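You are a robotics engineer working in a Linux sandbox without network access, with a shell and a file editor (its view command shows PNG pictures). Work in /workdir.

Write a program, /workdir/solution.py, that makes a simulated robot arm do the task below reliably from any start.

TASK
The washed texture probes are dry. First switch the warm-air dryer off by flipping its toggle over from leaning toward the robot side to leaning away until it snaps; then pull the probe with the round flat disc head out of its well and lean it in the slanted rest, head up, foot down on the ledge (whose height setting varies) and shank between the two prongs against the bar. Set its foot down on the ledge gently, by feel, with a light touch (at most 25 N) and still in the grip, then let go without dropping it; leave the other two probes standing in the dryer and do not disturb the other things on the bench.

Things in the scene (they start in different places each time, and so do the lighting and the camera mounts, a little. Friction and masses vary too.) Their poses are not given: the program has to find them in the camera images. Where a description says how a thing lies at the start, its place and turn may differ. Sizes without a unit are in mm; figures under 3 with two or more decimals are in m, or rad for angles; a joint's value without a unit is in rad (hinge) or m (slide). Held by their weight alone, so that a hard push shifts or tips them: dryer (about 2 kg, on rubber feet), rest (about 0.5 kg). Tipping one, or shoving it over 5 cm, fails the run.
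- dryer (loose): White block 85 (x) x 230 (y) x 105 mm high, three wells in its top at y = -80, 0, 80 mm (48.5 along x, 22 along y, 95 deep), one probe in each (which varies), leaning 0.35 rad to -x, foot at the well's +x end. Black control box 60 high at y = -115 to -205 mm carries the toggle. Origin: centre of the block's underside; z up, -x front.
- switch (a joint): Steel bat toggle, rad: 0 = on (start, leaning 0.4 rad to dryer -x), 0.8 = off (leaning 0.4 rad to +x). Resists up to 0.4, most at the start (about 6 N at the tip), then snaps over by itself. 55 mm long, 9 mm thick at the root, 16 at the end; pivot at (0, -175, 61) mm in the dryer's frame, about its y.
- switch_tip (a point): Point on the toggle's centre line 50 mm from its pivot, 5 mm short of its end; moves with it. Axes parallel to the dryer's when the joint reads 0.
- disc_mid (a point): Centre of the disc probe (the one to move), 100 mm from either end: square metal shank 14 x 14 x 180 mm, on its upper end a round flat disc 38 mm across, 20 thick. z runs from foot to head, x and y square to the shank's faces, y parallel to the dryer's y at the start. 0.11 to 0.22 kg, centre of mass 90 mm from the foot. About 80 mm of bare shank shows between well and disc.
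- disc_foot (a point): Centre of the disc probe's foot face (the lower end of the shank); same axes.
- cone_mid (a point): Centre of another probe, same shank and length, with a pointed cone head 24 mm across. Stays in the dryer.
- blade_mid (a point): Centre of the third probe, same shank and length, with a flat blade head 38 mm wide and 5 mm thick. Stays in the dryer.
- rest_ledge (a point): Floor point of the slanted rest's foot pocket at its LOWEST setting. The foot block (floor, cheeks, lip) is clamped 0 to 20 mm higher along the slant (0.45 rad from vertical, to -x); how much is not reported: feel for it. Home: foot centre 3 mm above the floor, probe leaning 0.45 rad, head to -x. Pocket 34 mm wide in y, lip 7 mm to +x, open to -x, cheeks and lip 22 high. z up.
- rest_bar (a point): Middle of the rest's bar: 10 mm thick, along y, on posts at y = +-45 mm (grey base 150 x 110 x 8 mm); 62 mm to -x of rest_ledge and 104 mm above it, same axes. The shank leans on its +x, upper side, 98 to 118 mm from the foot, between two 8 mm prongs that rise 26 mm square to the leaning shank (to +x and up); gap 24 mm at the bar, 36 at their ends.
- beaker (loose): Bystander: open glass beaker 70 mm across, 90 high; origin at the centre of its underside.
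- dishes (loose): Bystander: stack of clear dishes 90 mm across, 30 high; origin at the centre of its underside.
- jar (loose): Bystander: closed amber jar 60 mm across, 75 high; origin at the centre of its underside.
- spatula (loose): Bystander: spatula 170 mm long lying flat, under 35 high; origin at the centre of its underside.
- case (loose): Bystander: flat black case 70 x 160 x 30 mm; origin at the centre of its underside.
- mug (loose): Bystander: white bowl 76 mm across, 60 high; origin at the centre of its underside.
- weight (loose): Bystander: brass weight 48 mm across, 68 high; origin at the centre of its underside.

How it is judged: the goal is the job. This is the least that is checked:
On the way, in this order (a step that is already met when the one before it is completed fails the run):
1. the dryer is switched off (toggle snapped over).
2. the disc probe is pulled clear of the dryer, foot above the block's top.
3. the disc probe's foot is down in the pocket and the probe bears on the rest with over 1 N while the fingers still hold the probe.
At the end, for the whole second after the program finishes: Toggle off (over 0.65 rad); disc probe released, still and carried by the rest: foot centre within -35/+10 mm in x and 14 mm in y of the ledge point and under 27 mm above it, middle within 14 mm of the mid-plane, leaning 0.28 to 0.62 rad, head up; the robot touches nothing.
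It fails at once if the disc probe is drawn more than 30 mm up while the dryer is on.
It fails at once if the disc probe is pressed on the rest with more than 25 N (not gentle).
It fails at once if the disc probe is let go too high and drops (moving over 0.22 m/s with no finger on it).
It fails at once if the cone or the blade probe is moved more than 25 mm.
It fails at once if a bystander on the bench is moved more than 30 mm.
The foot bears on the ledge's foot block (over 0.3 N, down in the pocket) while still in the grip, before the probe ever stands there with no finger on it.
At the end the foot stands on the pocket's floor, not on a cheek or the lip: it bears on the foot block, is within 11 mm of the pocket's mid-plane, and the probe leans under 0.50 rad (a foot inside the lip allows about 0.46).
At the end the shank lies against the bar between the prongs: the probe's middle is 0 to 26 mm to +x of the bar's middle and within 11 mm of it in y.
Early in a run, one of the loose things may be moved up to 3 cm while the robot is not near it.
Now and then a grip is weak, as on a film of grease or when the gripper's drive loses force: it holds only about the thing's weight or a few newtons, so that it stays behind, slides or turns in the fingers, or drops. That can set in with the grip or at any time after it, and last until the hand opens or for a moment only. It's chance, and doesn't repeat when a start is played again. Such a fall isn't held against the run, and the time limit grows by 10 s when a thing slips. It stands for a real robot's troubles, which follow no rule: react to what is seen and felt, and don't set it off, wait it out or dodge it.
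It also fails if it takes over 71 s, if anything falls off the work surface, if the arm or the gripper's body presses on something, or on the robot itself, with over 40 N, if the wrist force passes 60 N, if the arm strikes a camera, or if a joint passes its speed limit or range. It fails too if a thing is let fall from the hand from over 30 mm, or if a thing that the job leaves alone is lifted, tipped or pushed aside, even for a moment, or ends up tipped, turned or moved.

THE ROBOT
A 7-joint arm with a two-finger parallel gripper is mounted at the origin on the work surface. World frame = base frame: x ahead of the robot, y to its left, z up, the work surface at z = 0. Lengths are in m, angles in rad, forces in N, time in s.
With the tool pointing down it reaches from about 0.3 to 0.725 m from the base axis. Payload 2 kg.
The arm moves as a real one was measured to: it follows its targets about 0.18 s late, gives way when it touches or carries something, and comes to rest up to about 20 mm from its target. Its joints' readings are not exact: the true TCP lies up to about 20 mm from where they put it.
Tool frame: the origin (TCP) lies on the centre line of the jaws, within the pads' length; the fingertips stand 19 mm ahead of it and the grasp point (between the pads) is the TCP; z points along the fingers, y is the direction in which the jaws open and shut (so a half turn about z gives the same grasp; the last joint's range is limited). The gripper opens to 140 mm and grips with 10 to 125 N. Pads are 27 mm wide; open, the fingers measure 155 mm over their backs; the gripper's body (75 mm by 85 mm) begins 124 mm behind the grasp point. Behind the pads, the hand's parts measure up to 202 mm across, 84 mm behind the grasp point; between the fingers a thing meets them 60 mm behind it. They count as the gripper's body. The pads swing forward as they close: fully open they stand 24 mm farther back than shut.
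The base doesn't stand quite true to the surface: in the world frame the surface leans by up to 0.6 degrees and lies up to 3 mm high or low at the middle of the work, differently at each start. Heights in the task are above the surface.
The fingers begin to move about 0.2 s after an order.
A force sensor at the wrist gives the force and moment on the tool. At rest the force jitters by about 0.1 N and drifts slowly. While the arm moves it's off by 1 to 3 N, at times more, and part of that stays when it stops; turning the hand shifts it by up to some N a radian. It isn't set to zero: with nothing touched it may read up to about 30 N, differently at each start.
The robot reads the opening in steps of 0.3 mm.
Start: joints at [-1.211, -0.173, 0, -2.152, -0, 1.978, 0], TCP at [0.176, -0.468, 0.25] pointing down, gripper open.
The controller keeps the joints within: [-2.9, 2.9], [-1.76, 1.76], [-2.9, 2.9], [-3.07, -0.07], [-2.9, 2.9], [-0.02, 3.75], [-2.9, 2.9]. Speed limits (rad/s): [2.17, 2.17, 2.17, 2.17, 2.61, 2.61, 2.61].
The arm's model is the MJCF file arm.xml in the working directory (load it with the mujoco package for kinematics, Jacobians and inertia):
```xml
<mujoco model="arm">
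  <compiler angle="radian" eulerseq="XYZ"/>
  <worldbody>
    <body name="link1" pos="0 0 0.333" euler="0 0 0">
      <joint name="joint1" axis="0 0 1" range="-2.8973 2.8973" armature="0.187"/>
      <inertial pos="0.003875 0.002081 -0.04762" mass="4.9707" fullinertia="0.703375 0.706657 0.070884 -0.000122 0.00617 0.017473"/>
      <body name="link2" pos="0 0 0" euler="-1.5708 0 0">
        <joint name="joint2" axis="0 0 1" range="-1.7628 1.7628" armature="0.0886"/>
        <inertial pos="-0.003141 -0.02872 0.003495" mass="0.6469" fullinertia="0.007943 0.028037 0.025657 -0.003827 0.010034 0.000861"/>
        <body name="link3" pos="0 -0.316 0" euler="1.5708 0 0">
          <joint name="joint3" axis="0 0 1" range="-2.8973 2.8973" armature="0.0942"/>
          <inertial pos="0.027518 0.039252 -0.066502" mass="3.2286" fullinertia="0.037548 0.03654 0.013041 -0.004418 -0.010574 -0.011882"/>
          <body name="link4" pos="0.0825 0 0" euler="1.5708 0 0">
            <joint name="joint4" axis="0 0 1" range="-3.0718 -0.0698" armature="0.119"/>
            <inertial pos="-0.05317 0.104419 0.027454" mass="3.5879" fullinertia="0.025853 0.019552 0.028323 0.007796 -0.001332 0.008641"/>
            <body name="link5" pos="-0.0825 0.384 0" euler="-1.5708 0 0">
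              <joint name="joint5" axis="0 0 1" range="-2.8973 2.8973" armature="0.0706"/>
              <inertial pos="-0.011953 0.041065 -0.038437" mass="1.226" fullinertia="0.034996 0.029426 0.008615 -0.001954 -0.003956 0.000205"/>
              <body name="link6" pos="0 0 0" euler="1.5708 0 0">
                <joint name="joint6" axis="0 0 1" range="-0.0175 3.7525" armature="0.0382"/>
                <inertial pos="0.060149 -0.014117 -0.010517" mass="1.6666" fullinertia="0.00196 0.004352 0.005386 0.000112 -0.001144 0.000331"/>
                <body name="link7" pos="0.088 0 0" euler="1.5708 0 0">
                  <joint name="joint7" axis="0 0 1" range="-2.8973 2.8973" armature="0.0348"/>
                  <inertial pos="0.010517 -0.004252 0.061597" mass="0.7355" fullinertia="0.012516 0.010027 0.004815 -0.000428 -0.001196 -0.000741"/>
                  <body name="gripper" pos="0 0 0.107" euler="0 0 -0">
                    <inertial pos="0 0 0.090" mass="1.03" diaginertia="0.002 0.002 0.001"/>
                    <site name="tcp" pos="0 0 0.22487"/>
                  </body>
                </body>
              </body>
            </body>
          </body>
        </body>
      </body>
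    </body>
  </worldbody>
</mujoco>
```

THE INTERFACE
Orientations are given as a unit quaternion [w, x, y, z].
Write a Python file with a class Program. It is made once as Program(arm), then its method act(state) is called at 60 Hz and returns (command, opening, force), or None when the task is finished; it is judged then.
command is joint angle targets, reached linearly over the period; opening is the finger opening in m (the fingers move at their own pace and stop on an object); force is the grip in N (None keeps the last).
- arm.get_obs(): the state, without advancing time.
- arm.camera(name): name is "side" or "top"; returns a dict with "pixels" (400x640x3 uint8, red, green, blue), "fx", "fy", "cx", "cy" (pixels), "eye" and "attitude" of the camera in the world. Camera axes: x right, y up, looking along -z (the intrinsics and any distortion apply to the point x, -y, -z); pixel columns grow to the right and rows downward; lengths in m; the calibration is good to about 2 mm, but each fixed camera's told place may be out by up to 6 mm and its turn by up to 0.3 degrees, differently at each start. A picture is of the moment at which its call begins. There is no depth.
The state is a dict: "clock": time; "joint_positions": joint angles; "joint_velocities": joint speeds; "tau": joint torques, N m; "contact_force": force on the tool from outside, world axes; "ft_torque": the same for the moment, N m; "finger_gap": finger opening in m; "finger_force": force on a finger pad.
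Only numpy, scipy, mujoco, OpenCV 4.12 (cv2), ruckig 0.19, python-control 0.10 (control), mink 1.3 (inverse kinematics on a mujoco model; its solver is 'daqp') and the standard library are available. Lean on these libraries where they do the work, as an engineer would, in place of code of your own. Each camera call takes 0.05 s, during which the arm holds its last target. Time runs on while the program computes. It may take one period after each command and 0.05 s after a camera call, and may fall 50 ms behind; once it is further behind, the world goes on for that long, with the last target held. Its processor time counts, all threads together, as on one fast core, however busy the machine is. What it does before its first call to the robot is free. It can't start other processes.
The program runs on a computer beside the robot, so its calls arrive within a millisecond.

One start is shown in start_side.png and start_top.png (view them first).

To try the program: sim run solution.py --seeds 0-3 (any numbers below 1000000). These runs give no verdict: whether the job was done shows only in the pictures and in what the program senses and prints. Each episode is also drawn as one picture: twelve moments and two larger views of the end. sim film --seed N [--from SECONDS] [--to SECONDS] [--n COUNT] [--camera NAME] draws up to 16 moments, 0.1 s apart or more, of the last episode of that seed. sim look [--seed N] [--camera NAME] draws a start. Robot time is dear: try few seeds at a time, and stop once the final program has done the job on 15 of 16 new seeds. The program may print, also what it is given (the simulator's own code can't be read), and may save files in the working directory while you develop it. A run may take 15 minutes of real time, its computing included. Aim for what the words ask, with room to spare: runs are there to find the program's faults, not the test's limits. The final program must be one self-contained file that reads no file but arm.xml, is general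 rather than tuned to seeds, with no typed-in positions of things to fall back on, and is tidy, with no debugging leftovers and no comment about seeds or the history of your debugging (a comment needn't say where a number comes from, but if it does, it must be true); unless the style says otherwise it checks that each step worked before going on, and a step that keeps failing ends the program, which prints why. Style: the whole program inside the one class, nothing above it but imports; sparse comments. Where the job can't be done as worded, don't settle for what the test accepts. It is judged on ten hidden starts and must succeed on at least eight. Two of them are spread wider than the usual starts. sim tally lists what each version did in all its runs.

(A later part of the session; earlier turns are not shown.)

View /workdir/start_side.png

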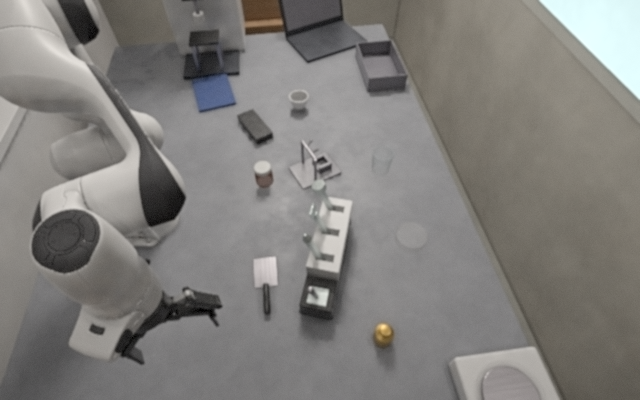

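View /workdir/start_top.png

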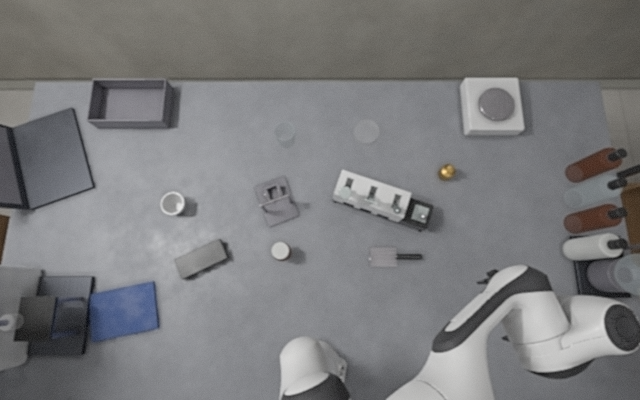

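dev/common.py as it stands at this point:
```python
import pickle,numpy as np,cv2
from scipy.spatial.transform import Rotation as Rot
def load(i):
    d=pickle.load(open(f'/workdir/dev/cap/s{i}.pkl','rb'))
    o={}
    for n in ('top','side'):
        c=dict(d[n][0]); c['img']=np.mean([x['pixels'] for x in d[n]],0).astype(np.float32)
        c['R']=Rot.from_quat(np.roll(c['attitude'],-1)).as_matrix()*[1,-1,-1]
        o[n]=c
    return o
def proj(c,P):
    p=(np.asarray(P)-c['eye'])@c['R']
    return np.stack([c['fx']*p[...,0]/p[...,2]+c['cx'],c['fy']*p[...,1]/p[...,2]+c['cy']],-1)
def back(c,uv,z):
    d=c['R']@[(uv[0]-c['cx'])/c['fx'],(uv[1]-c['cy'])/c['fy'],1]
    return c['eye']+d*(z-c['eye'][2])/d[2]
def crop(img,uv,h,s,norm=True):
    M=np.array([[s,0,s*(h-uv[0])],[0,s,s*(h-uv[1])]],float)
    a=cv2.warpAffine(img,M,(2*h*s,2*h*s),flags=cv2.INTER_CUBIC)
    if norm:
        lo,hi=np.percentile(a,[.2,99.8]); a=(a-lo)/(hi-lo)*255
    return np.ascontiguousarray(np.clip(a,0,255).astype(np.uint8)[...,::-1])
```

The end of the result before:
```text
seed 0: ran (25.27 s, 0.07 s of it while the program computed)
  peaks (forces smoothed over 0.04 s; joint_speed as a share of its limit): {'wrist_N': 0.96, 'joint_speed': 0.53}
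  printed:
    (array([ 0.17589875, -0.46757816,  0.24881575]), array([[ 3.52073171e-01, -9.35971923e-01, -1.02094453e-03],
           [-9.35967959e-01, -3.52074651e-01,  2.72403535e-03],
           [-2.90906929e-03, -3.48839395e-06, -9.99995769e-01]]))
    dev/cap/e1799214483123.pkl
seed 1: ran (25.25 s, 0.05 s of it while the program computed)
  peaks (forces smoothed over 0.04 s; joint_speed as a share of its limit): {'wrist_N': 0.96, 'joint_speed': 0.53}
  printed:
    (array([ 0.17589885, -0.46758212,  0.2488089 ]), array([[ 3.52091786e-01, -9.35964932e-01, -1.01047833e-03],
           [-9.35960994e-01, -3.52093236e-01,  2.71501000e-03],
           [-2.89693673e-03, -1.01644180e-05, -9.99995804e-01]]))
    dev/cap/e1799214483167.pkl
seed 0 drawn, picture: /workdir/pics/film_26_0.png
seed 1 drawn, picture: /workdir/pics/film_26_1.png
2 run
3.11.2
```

```bash
cd /workdir/dev; cat > a1.py <<'E'
from common import *
import mujoco, matplotlib; matplotlib.use('Agg'); import matplotlib.pyplot as plt
m=mujoco.MjModel.from_xml_path('../arm.xml'); d=mujoco.MjData(m)
def fk(q):
    d.qpos[:]=q; mujoco.mj_kinematics(m,d); return d.site_xpos[0].copy(), d.site_xmat[0].reshape(3,3).copy()
fig,ax=plt.subplots(5,2,figsize=(20,14))
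for k in (0,1):
    log,shots=pickle.load(open(f'cap/exp1_{k}.pkl','rb'))
    t=np.array([l[0]['clock'] for l in log]); q=np.array([l[0]['joint_positions'] for l in log]); qc=np.array([l[1] for l in log])
    p=np.array([fk(x)[0] for x in q]); pc=np.array([fk(x)[0] for x in qc])
    ax[0,k].plot(t,(q-qc)); ax[0,k].set_ylim(-.04,.04); ax[0,k].legend(range(1,8))
    ax[1,k].plot(t,(p-pc)*1e3); ax[1,k].set_ylim(-20,20)
    F=np.array([l[0]['contact_force'] for l in log]); ax[2,k].plot(t,F-F[0])
    F=np.array([l[0]['ft_torque'] for l in log]); ax[3,k].plot(t,F-F[0])
    ax[4,k].plot(t,[l[0]['finger_gap'] for l in log])
    if k==0:
      r=[[],[]]
      for j in (1,2,3,4,5,10):
        st,cs=shots[j]; P,R=fk(st['joint_positions'])
        for kk,n in enumerate(cs):
            c=dict(cs[n][0]); c['R']=Rot.from_quat(np.roll(c['attitude'],-1)).as_matrix()*[1,-1,-1]
            img=np.mean([x['pixels'] for x in cs[n]],0).astype(np.float32)
            uv=proj(c,P); a=crop(img,uv,50,5); cv2.circle(a,(250,250),3,(0,0,255),-1); r[kk].append(a)
      cv2.imwrite('b.png',np.vstack([np.hstack(x[:3]) for x in r]+[np.hstack(x[3:]) for x in r]))
for a in ax.flat:a.grid()
plt.tight_layout();plt.savefig('a.png',dpi=90)
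E
python a1.py
```

View /workdir/dev/a.png

View /workdir/dev/b.png

View /workdir/pics/film_26_0.png

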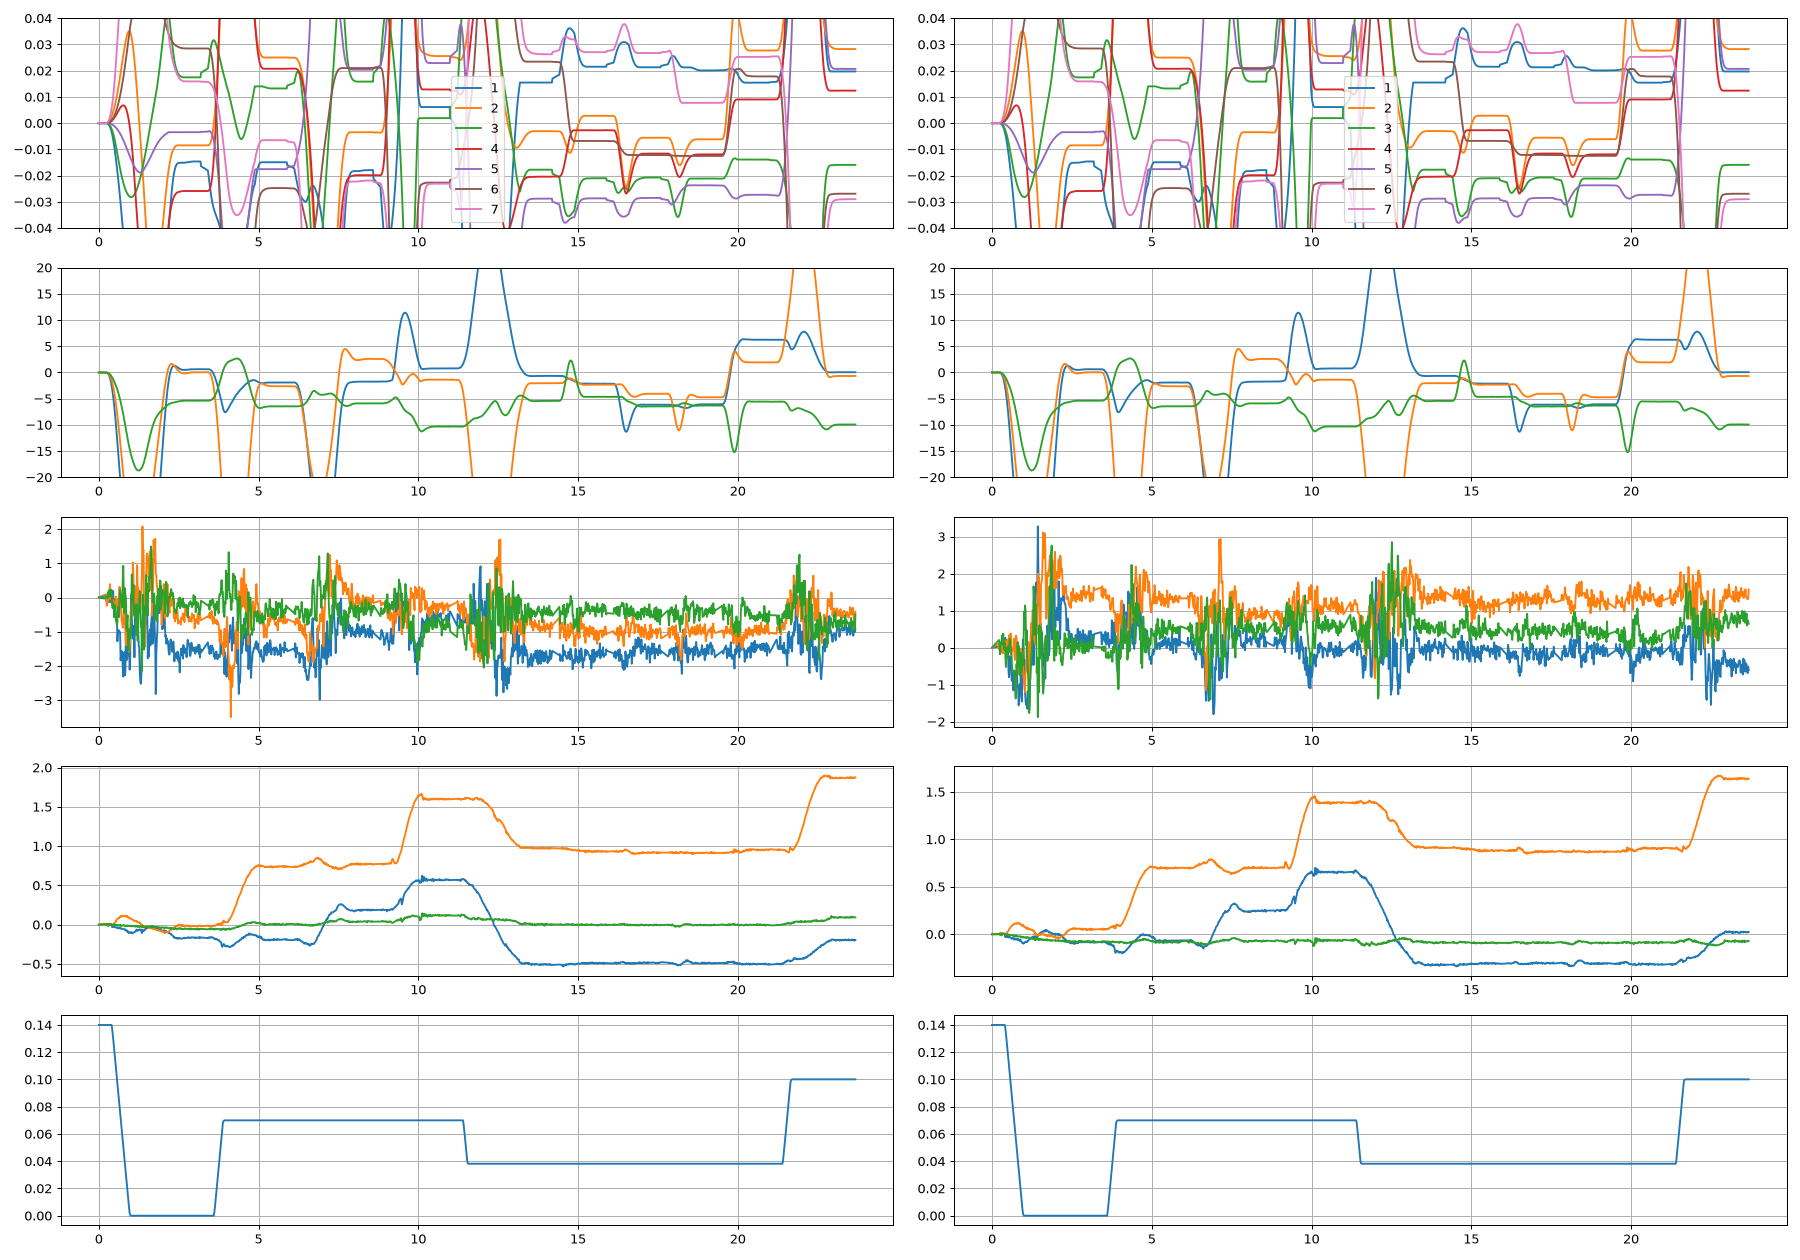

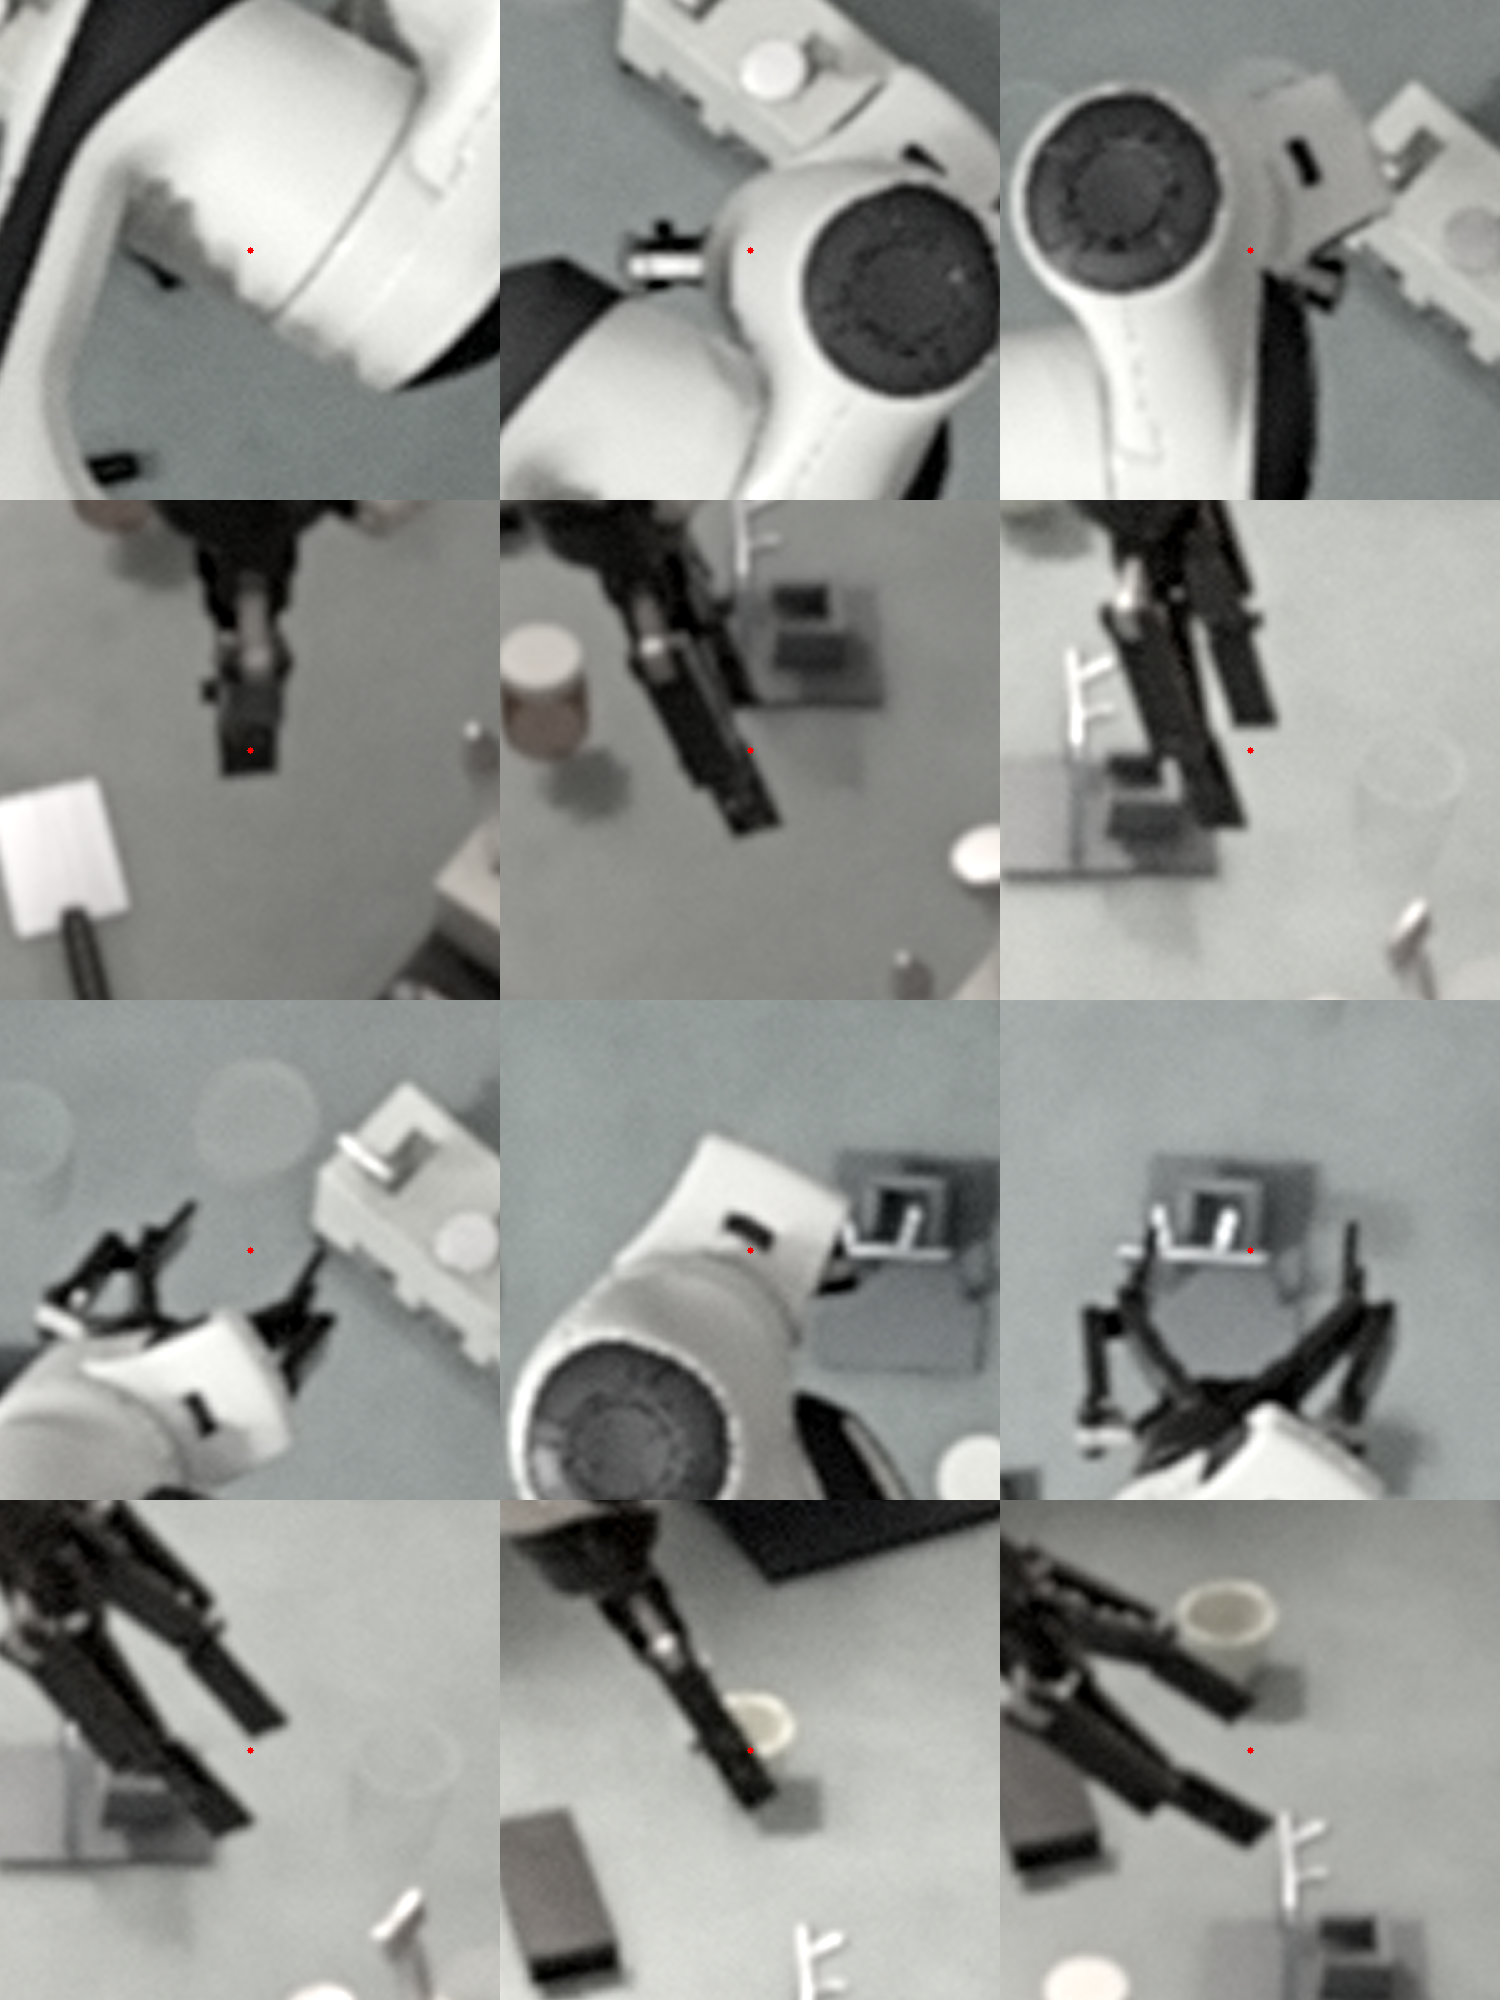

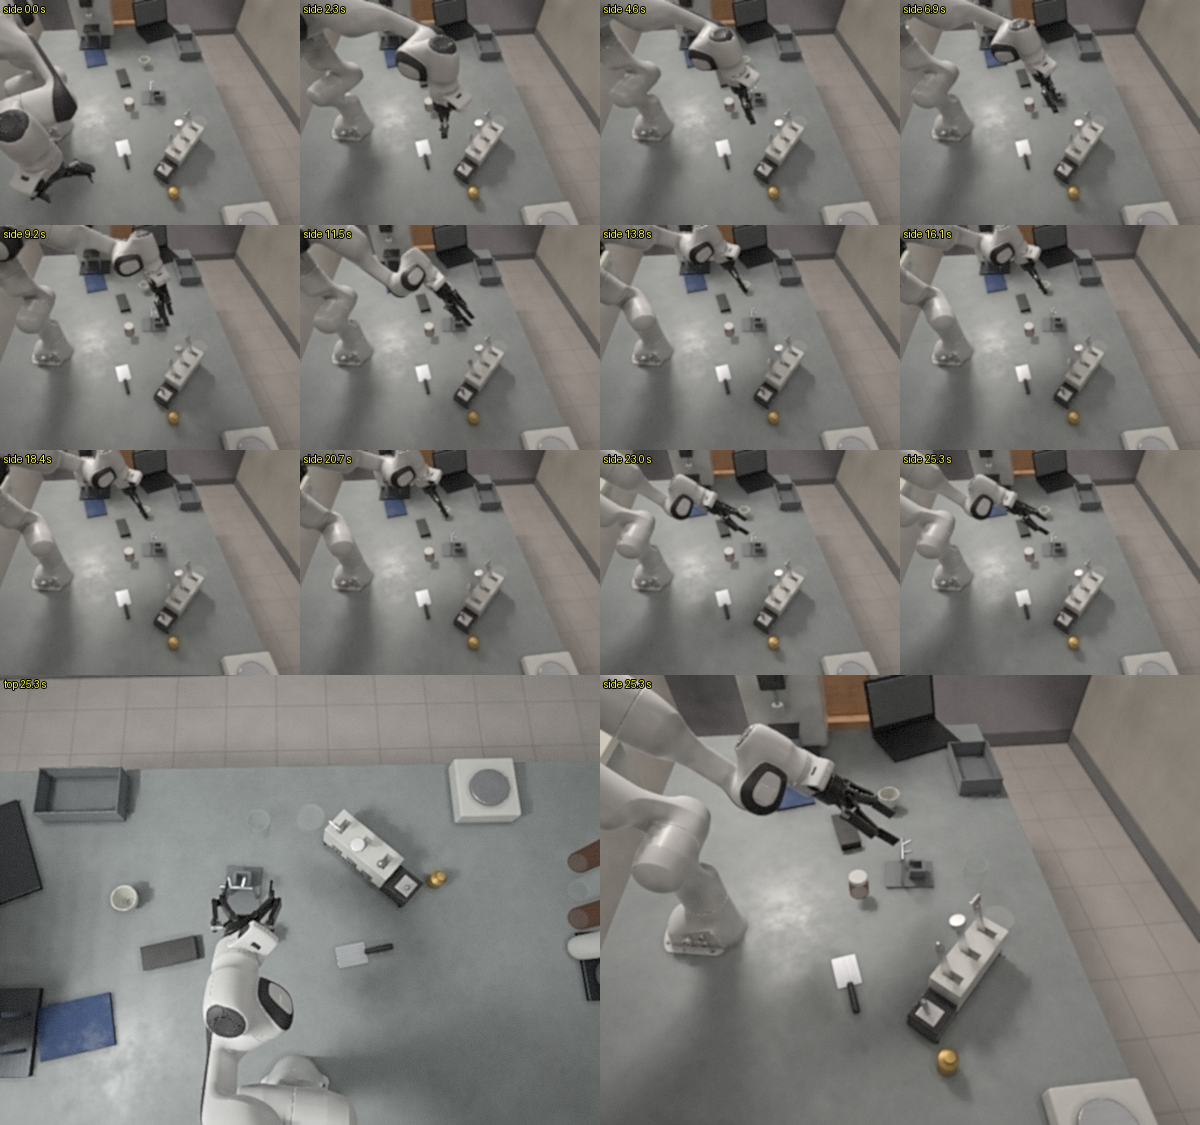

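```bash
cd /workdir/dev; cat > a2.py <<'E'
from common import *
import mujoco, matplotlib; matplotlib.use('Agg'); import matplotlib.pyplot as plt
from scipy.optimize import least_squares
np.set_printoptions(precision=3,suppress=True,linewidth=150)
m=mujoco.MjModel.from_xml_path('../arm.xml'); d=mujoco.MjData(m)
log,shots=pickle.load(open(f'cap/exp1_0.pkl','rb'))
t=np.array([l[0]['clock'] for l in log]); q=np.array([l[0]['joint_positions'] for l in log]); qc=np.array([l[1] for l in log])
v=np.array([l[0]['joint_velocities'] for l in log]); tau=np.array([l[0]['tau'] for l in log])
G=[];Js=[];Ms=[]
for a,b in zip(q,v):
    d.qpos[:]=a;d.qvel[:]=b;mujoco.mj_forward(m,d);G.append(d.qfrc_bias.copy())
    J=np.zeros((6,7));mujoco.mj_jac(m,d,J[:3],J[3:],d.xpos[-1],m.nbody-1);Js.append(J)
    M=np.zeros((7,7));mujoco.mj_fullM(m,M,d.qM) if hasattr(d,'qM') else mujoco.mj_fullM(m,d,M);Ms.append(M)
G=np.array(G);Js=np.array(Js);Ms=np.array(Ms)
acc=np.gradient(v,t,axis=0)
fig,ax=plt.subplots(7,2,figsize=(20,16))
for j in range(7):
    ax[j,0].plot(t,(tau-G)[:,j]); ax[j,0].plot(t,(tau-G-np.einsum('nij,nj->ni',Ms,acc))[:,j]); ax[j,0].plot(t,v[:,j]*3)
    k=(t>14)&(t<21); ax[j,1].plot(t[k],q[k,j],t[k],qc[k,j])
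for a in ax.flat:a.grid()
plt.tight_layout();plt.savefig('a.png',dpi=90)
E
python a2.py
```

View /workdir/dev/a.png

```text
Traceback (most recent call last):
  File "/workdir/dev/a2.py", line 13, in <module>
    M=np.zeros((7,7));mujoco.mj_fullM(m,M,d.qM) if hasattr(d,'qM') else mujoco.mj_fullM(m,d,M);Ms.append(M)
                      ~~~~~~~~~~~~~~~^^^^^^^^^^
TypeError: mj_fullM(): incompatible function arguments. The following argument types are supported:
    1. (m: mujoco._structs.MjModel, d: mujoco._structs.MjData, dst: typing.Annotated[numpy.typing.NDArray[numpy.float64], "[m, n]", "flags.writeable", "flags.c_contiguous"]) -> None

Invoked with: <mujoco._structs.MjModel object at 0x7eff02ef42f0>, array([[0., 0., 0., 0., 0., 0., 0.],
       [0., 0., 0., 0., 0., 0., 0.],
       [0., 0., 0., 0., 0., 0., 0.],
       [0., 0., 0., 0., 0., 0., 0.],
       [0., 0., 0., 0., 0., 0., 0.],
       [0., 0., 0., 0., 0., 0., 0.],
       [0., 0., 0., 0., 0., 0., 0.]]), array([ 1.452,  2.114, -0.026,  1.441, -0.023,  1.244,  1.239, -0.012, -1.   , -0.008,  0.119,  0.025,  0.059, -0.017,  0.064,  0.12 , -0.   ,
        0.204,  0.001, -0.122,  0.001,  0.041, -0.001,  0.001, -0.   , -0.01 ,  0.001, -0.01 ])
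```

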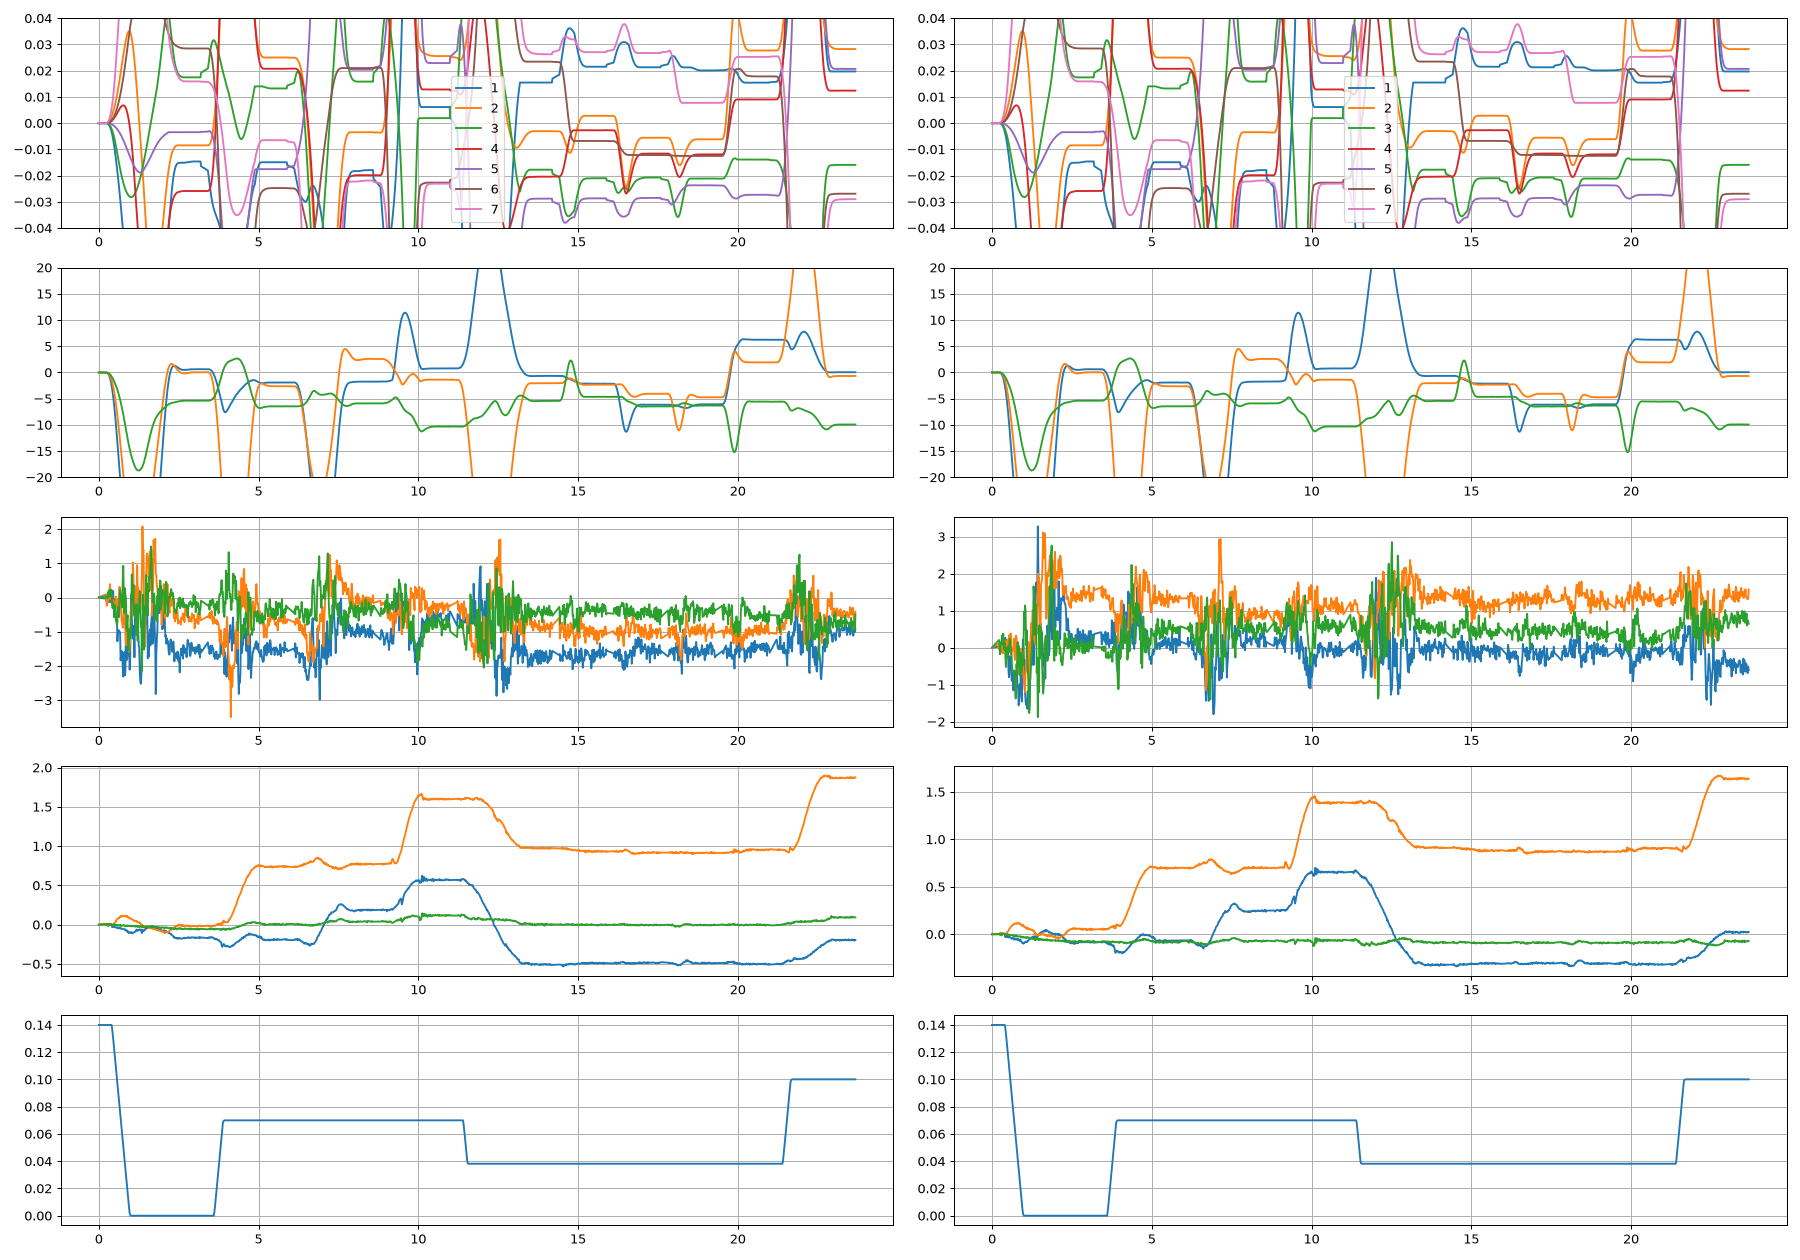

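```bash
cd /workdir/dev; sed -i 's/mujoco.mj_fullM(m,M,d.qM) if .* else //' a2.py; cat >> a2.py <<'E'
G0=[]
for a in q:
    d.qpos[:]=a;d.qvel[:]=0;mujoco.mj_forward(m,d);G0.append(d.qfrc_bias.copy())
for off in (0,0.1,0.225):
  Js=[]
  for a in q:
    d.qpos[:]=a;mujoco.mj_forward(m,d);J=np.zeros((6,7));mujoco.mj_jac(m,d,J[:3],J[3:],d.xpos[-1]+d.xmat[-1].reshape(3,3)[:,2]*off,m.nbody-1);Js.append(J)
  Js=np.array(Js)
  for delay in (0,.017,.033,.05,.067,.083,.1,.12):
    tt=np.concatenate([[x,x+1/60-1e-4] for x in t]); qq=np.concatenate([[qc[max(i-1,0)],qc[i]] for i in range(len(t))])
    e=np.stack([np.interp(t-delay,tt,qq[:,j]) for j in range(7)],1)-q
    cols=[]
    for x in (e,-v):
        for j in range(7): c=np.zeros_like(q);c[:,j]=x[:,j];cols.append(c)
        for sl in (slice(0,3),slice(3,6)): cols.append(np.einsum('nij,nik,nk->nj',Js[:,sl],Js[:,sl],x))
    A=np.stack([c.ravel() for c in cols],1);b=(tau-G).ravel()
    x=np.linalg.lstsq(A,b,rcond=None)[0];print(off,delay,(A@x-b).std().round(3),x.round(1))
E
python a2.py
```

View /workdir/dev/a.png

```text
0 0 0.28 [ 27.8  27.9  37.7  17.9  29.5  20.8   7.4 290.7  10.8   5.    6.3   6.2   4.2   4.6   3.1   1.2  47.5   2.3]
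0 0.017 0.223 [ 31.8  28.7  40.1  20.2  31.6  22.6   8.4 310.9  11.3   5.4   6.4   6.3   4.6   4.5   3.2   1.3  46.    2.2]
0 0.033 0.172 [ 35.3  29.5  42.1  22.3  33.3  24.1   9.3 328.5  11.5   5.5   6.4   6.3   5.    4.3   3.1   1.4  43.7   2. ]
0 0.05 0.128 [ 38.4  30.3  43.7  24.3  34.5  25.4  10.  344.3  11.7   5.5   6.4   6.1   5.2   4.    2.9   1.3  40.5   1.8]
0 0.067 0.111 [ 40.6  31.1  44.8  25.9  35.3  26.2  10.3 356.8  11.7   5.2   6.3   5.7   5.3   3.6   2.7   1.2  36.4   1.6]
0 0.083 0.129 [ 41.9  31.8  45.2  26.8  35.7  26.8  10.4 365.5  11.6   4.7   6.1   5.1   5.1   3.1   2.3   1.1  31.9   1.4]
0 0.1 0.167 [ 42.3  32.4  45.   26.9  35.8  27.   10.2 371.8  11.4   4.    5.8   4.4   4.8   2.5   1.9   0.9  26.7   1.2]
0 0.12 0.216 [ 42.1  32.9  44.4  25.9  35.7  27.1   9.9 376.2  11.1   3.1   5.3   3.5   4.2   1.8   1.4   0.6  20.2   0.9]
0.1 0 0.289 [ 28.3  35.8  38.8  17.3  29.9  22.4   8.7 245.9   6.    5.2   7.5   6.2   4.    4.7   3.2   1.4  39.8   1.5]
0.1 0.017 0.244 [ 32.7  37.4  40.8  19.9  32.1  24.    9.8 258.    6.1   5.7   7.6   6.2   4.6   4.7   3.1   1.5  37.8   1.4]
0.1 0.033 0.208 [ 36.4  38.8  42.4  22.5  33.8  25.3  10.7 268.1   6.1   5.9   7.6   6.1   5.    4.5   3.    1.5  35.4   1.3]
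0.1 0.05 0.184 [ 39.6  40.1  43.6  25.1  35.2  26.3  11.4 277.    6.    5.8   7.4   5.8   5.3   4.2   2.8   1.4  32.3   1.1]
0.1 0.067 0.179 [ 41.8  41.3  44.3  27.3  36.   27.   11.8 283.9   5.8   5.5   7.2   5.3   5.5   3.7   2.4   1.3  28.7   1. ]
0.1 0.083 0.193 [ 43.1  42.3  44.4  28.7  36.5  27.4  11.9 288.7   5.5   5.    6.8   4.7   5.5   3.2   2.    1.1  25.    0.8]
0.1 0.1 0.221 [ 43.5  43.   44.1  29.4  36.6  27.6  11.8 292.4   5.2   4.3   6.3   4.    5.2   2.6   1.6   0.9  20.9   0.7]
0.1 0.12 0.26 [ 43.2  43.4  43.3  29.   36.5  27.7  11.5 295.4   4.8   3.4   5.6   3.1   4.6   1.8   1.    0.7  15.8   0.5]
0.225 0 0.337 [ 29.9  42.3  39.6  21.8  29.2  20.4   9.8 171.4   2.2   5.6   8.7   6.3   4.8   4.7   2.7   1.5  27.4   0.8]
0.225 0.017 0.306 [ 34.2  44.5  41.2  25.   31.5  21.8  10.9 176.2   2.2   6.    8.8   6.2   5.4   4.7   2.7   1.6  25.5   0.8]
0.225 0.033 0.284 [ 37.8  46.5  42.5  28.1  33.2  22.9  11.8 180.    2.1   6.2   8.8   5.9   5.9   4.5   2.6   1.6  23.4   0.7]
0.225 0.05 0.27 [ 40.8  48.5  43.4  31.3  34.6  23.8  12.5 183.3   1.9   6.1   8.7   5.5   6.3   4.2   2.4   1.5  21.    0.6]
0.225 0.067 0.269 [ 42.8  50.1  43.9  34.1  35.5  24.5  12.8 185.8   1.6   5.7   8.4   5.    6.4   3.7   2.1   1.4  18.5   0.5]
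0.225 0.083 0.279 [ 43.9  51.4  43.9  36.   35.9  24.9  13.  187.8   1.2   5.2   7.9   4.4   6.4   3.2   1.7   1.2  16.    0.5]
0.225 0.1 0.298 [ 44.2  52.2  43.5  37.1  36.   25.1  12.9 189.6   0.7   4.4   7.3   3.7   6.1   2.6   1.3   1.   13.3   0.4]
0.225 0.12 0.326 [ 43.8  52.6  42.7  37.2  35.9  25.1  12.6 191.5   0.2   3.5   6.4   2.8   5.5   1.9   0.8   0.7  10.    0.3]
```

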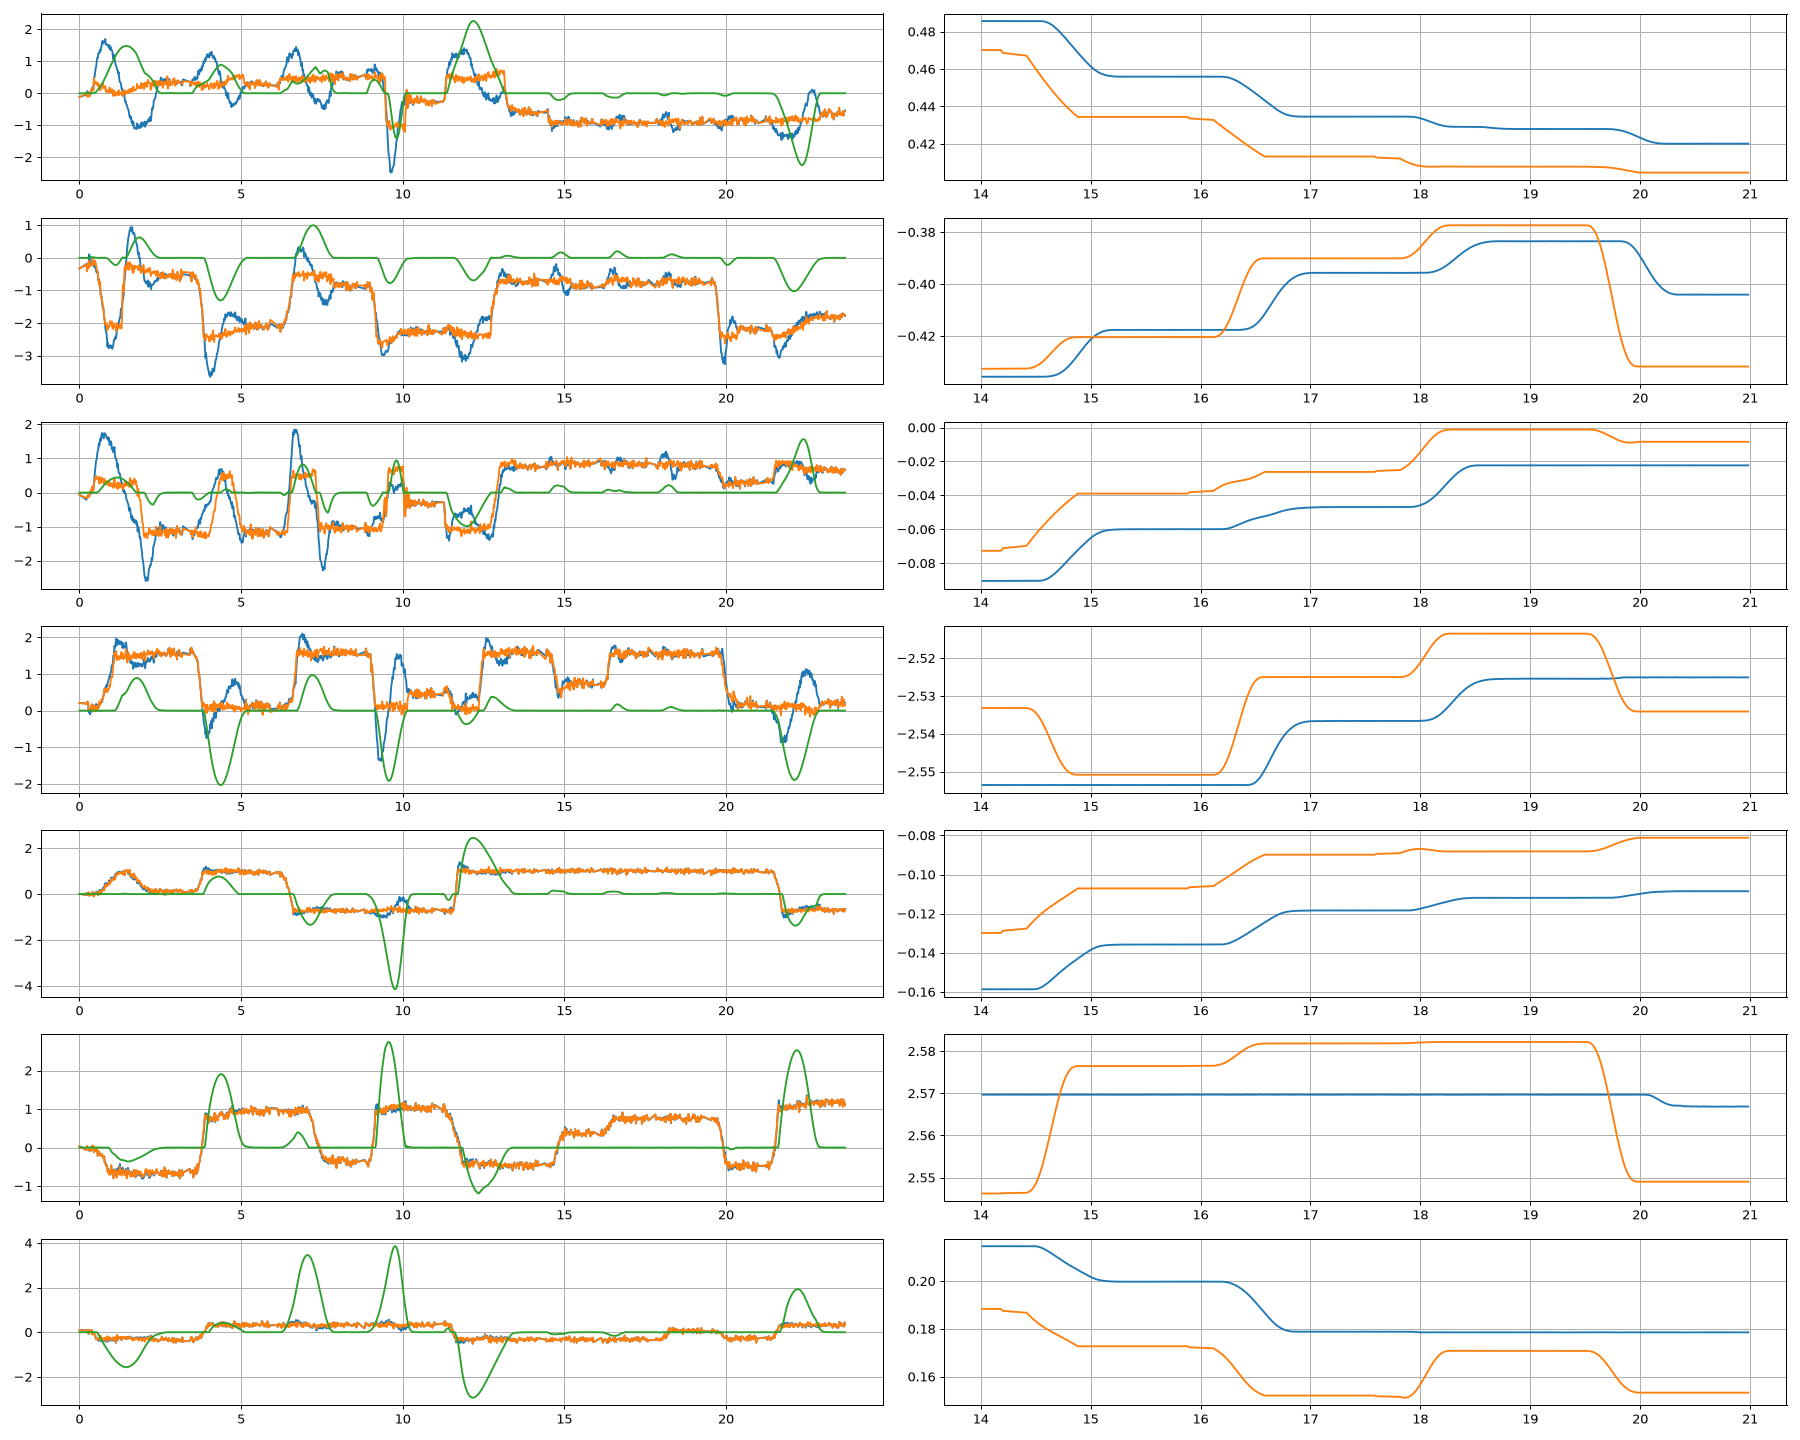

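```bash
cd /workdir/dev; cat > v1.py <<'E'
from common import *
import time
from scipy.optimize import minimize
cv2.setNumThreads(1)
def rect(x0,x1,y0,y1,z,sign,w=1,slide=0):
    # kind: +1 inside brighter, -1 inside darker, 0 either ; inside is on the left of the direction
    c=[(x0,y0,z),(x1,y0,z),(x1,y1,z),(x0,y1,z)]
    return [(c[i],c[(i+1)%4],sign,w,slide) for i in range(4)]
DRY=rect(-42.5,42.5,-115,115,105,1)+sum([rect(-24,24,y-11,y+11,105,-1)[:3] for y in(-80,0,80)],[])+[rect(-42.5,42.5,-205,-115,60,-1)[i] for i in (1,)]+rect(-24,24,-199,-151,61,1)
ZL=.02
REST=rect(-120,30,-55,55,8,0)+[((-62,-45,124),(-62,45,124),2,2,0)]+rect(-28,7,-17,17,42,-1,1.5,1)[:3]
def coarse(c,model,yaws,step=.004,K=6):
    g=np.log(c['img'].mean(2)+10); g=cv2.GaussianBlur(g,(0,0),.6)
    Km=np.array([[c['fx'],0,c['cx']],[0,c['fy'],c['cy']],[0,0,1]])@c['R'].T
    out=[]
    for yaw in yaws:
        R=Rot.from_euler('z',yaw).as_matrix()
        box=np.array([[x,y,0] for x in(.3,.82) for y in(-.5,.55)])@R
        pad=56
        lo=box.min(0)-pad*step*np.array([1,1,0]); n=(np.ptp(box,axis=0)/step).astype(int)[:2]
        S=np.zeros(n[::-1],np.float32); W={}
        for a,b,kind,w,sl in model:
            a=np.array(a)/1e3;b=np.array(b)/1e3
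            ax=int(abs(b[1]-a[1])>abs(b[0]-a[0]));L=abs(b-a)[ax];z=a[2]
            if z not in W:
                H=Km@np.c_[R[:,0]*step,R[:,1]*step,R@[lo[0],lo[1],z]-c['eye']]
                W[z]=cv2.warpPerspective(g,H,tuple(n+2*pad),flags=cv2.WARP_INVERSE_MAP|cv2.INTER_LINEAR,borderMode=cv2.BORDER_REPLICATE)
            key=(z,ax,round(L/step),kind==2)
            if key not in W:
                k=np.array([-.5,0,1,0,-.5]) if kind==2 else np.array([-1.,0,1])
                o=np.ones(key[2]|1)/(key[2]|1)
                W[key]=cv2.sepFilter2D(W[z],-1,*((k,o) if ax else (o,k)))
            i,j=np.round((a+b)[:2]/2/step).astype(int)+pad
            r=W[key][j:j+n[1],i:i+n[0]]
            r=np.abs(r) if kind in(0,2) else r*np.float32(kind*np.sign((b-a)[ax])*(-1 if ax else 1))
            S+=w*r/(np.abs(r)+.08)
        for _ in range(2):
            j,i=np.unravel_index(S.argmax(),S.shape)
            p=R@(lo+np.array([i+pad,j+pad,0])*step); out.append((S[j,i],p[0],p[1],yaw)); S[max(j-8,0):j+8,max(i-8,0):i+8]=-9
    out.sort(reverse=True); keep=[]
    for o in out:
        if all(np.hypot(o[1]-k[1],o[2]-k[2])>.03 for k in keep): keep.append(o)
    return np.array(keep[:K])
if __name__=='__main__':
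    np.set_printoptions(precision=3,suppress=True,linewidth=170)
    res={}
    for i in range(24):
        o=load(i); t=time.time()
        a=coarse(o['top'],DRY,np.arange(-1.4,1.41,.07)); t1=time.time(); b=coarse(o['top'],REST,np.arange(-1.2,1.21,.08))
        print(i,a[0],a[1,0].round(2),b[0],b[1],round(t1-t,2),round(time.time()-t1,2)); res[i]=(a[0,1:],b[:,1:])
    pickle.dump(res,open('coarse.pkl','wb'))
E
python v1.py
```

```text
0 [13.074  0.664 -0.212 -0.77 ] 7.79 [ 6.436  0.578 -0.325 -0.96 ] [ 6.38   0.559 -0.411 -1.04 ] 0.51 0.31
1 [12.789  0.636  0.038  0.28 ] 7.01 [6.413 0.617 0.351 0.08 ] [ 6.229  0.66   0.042 -1.2  ] 0.5 0.32
2 [14.054  0.622 -0.164 -0.56 ] 8.47 [ 6.546  0.591 -0.235  0.96 ] [6.457 0.636 0.252 0.16 ] 0.53 0.32
3 [14.109  0.452 -0.22   0.   ] 6.89 [ 6.687  0.484 -0.38  -0.24 ] [ 6.574  0.553  0.354 -0.08 ] 0.54 0.32
4 [12.758  0.695 -0.016 -0.21 ] 8.48 [ 6.042  0.68  -0.144  0.   ] [ 6.029  0.099 -0.4    1.2  ] 0.48 0.29
5 [12.894  0.621 -0.036 -0.14 ] 7.83 [ 6.493  0.525  0.324 -1.2  ] [ 6.446  0.636 -0.118  1.04 ] 0.49 0.29
6 [13.931  0.473 -0.189 -0.35 ] 7.16 [ 6.379  0.489 -0.204  1.2  ] [6.16  0.549 0.312 0.32 ] 0.48 0.3
7 [13.414  0.675 -0.049 -0.07 ] 9.03 [7.403 0.604 0.244 0.   ] [ 6.826  0.704 -0.188 -0.16 ] 0.5 0.3
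8 [13.78   0.552 -0.152 -0.28 ] 7.92 [ 6.319  0.577 -0.166  1.2  ] [ 6.296  0.551 -0.31  -0.72 ] 0.48 0.29
9 [14.401  0.51  -0.067  0.21 ] 8.6 [ 6.668  0.583 -0.211 -0.24 ] [6.099 0.663 0.265 0.16 ] 0.51 0.31
10 [12.842  0.624 -0.16  -0.49 ] 7.81 [ 6.485  0.606 -0.244  1.12 ] [6.359 0.655 0.212 0.48 ] 0.53 0.31
11 [13.837  0.44  -0.224 -0.28 ] 7.39 [ 7.036  0.49  -0.157  1.2  ] [ 6.642  0.432 -0.379 -0.64 ] 0.52 0.32
12 [13.804  0.607  0.042 -0.42 ] 7.68 [6.821 0.601 0.346 0.32 ] [ 6.809  0.587 -0.096 -0.64 ] 0.52 0.32
13 [13.419  0.592 -0.194 -0.49 ] 8.05 [6.501 0.567 0.348 0.4  ] [ 6.077  0.564 -0.342 -0.88 ] 0.53 0.32
14 [14.793  0.514 -0.014  0.14 ] 7.7 [ 7.097  0.569 -0.151  0.08 ] [6.629 0.638 0.283 0.4  ] 0.53 0.32
15 [13.95   0.641  0.046 -0.14 ] 7.64 [6.447 0.527 0.267 0.4  ] [ 5.903  0.635 -0.095 -0.4  ] 0.54 0.32
16 [14.091  0.617 -0.216 -0.49 ] 9.43 [ 6.405  0.643 -0.233  1.04 ] [6.308 0.482 0.256 0.56 ] 0.53 0.32
17 [12.333  0.489 -0.22  -0.7  ] 6.95 [ 6.837  0.506 -0.237  0.8  ] [ 6.31   0.445 -0.289  0.8  ] 0.53 0.33
18 [13.049  0.635  0.021  0.21 ] 8.42 [ 6.211  0.704 -0.111 -0.16 ] [ 6.137  0.644 -0.17  -1.2  ] 0.53 0.32
19 [14.104  0.485 -0.178 -0.91 ] 8.72 [ 6.864  0.399 -0.291 -1.2  ] [ 6.816  0.434 -0.246  0.48 ] 0.53 0.28
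20 [14.242  0.477 -0.116 -0.21 ] 7.2 [6.744 0.522 0.341 0.24 ] [ 6.244  0.517 -0.044  1.2  ] 0.48 0.3
21 [14.215  0.486 -0.134 -0.14 ] 7.23 [7.093 0.585 0.317 0.16 ] [ 6.428  0.502 -0.286 -0.4  ] 0.5 0.32
22 [13.461  0.553 -0.161 -0.21 ] 7.13 [6.938 0.516 0.256 0.   ] [ 6.439  0.542 -0.307 -0.8  ] 0.55 0.31
23 [14.473  0.547 -0.169 -0.49 ] 7.55 [ 6.547  0.571 -0.187  0.96 ] [ 6.482  0.501 -0.294 -0.24 ] 0.51 0.3
```

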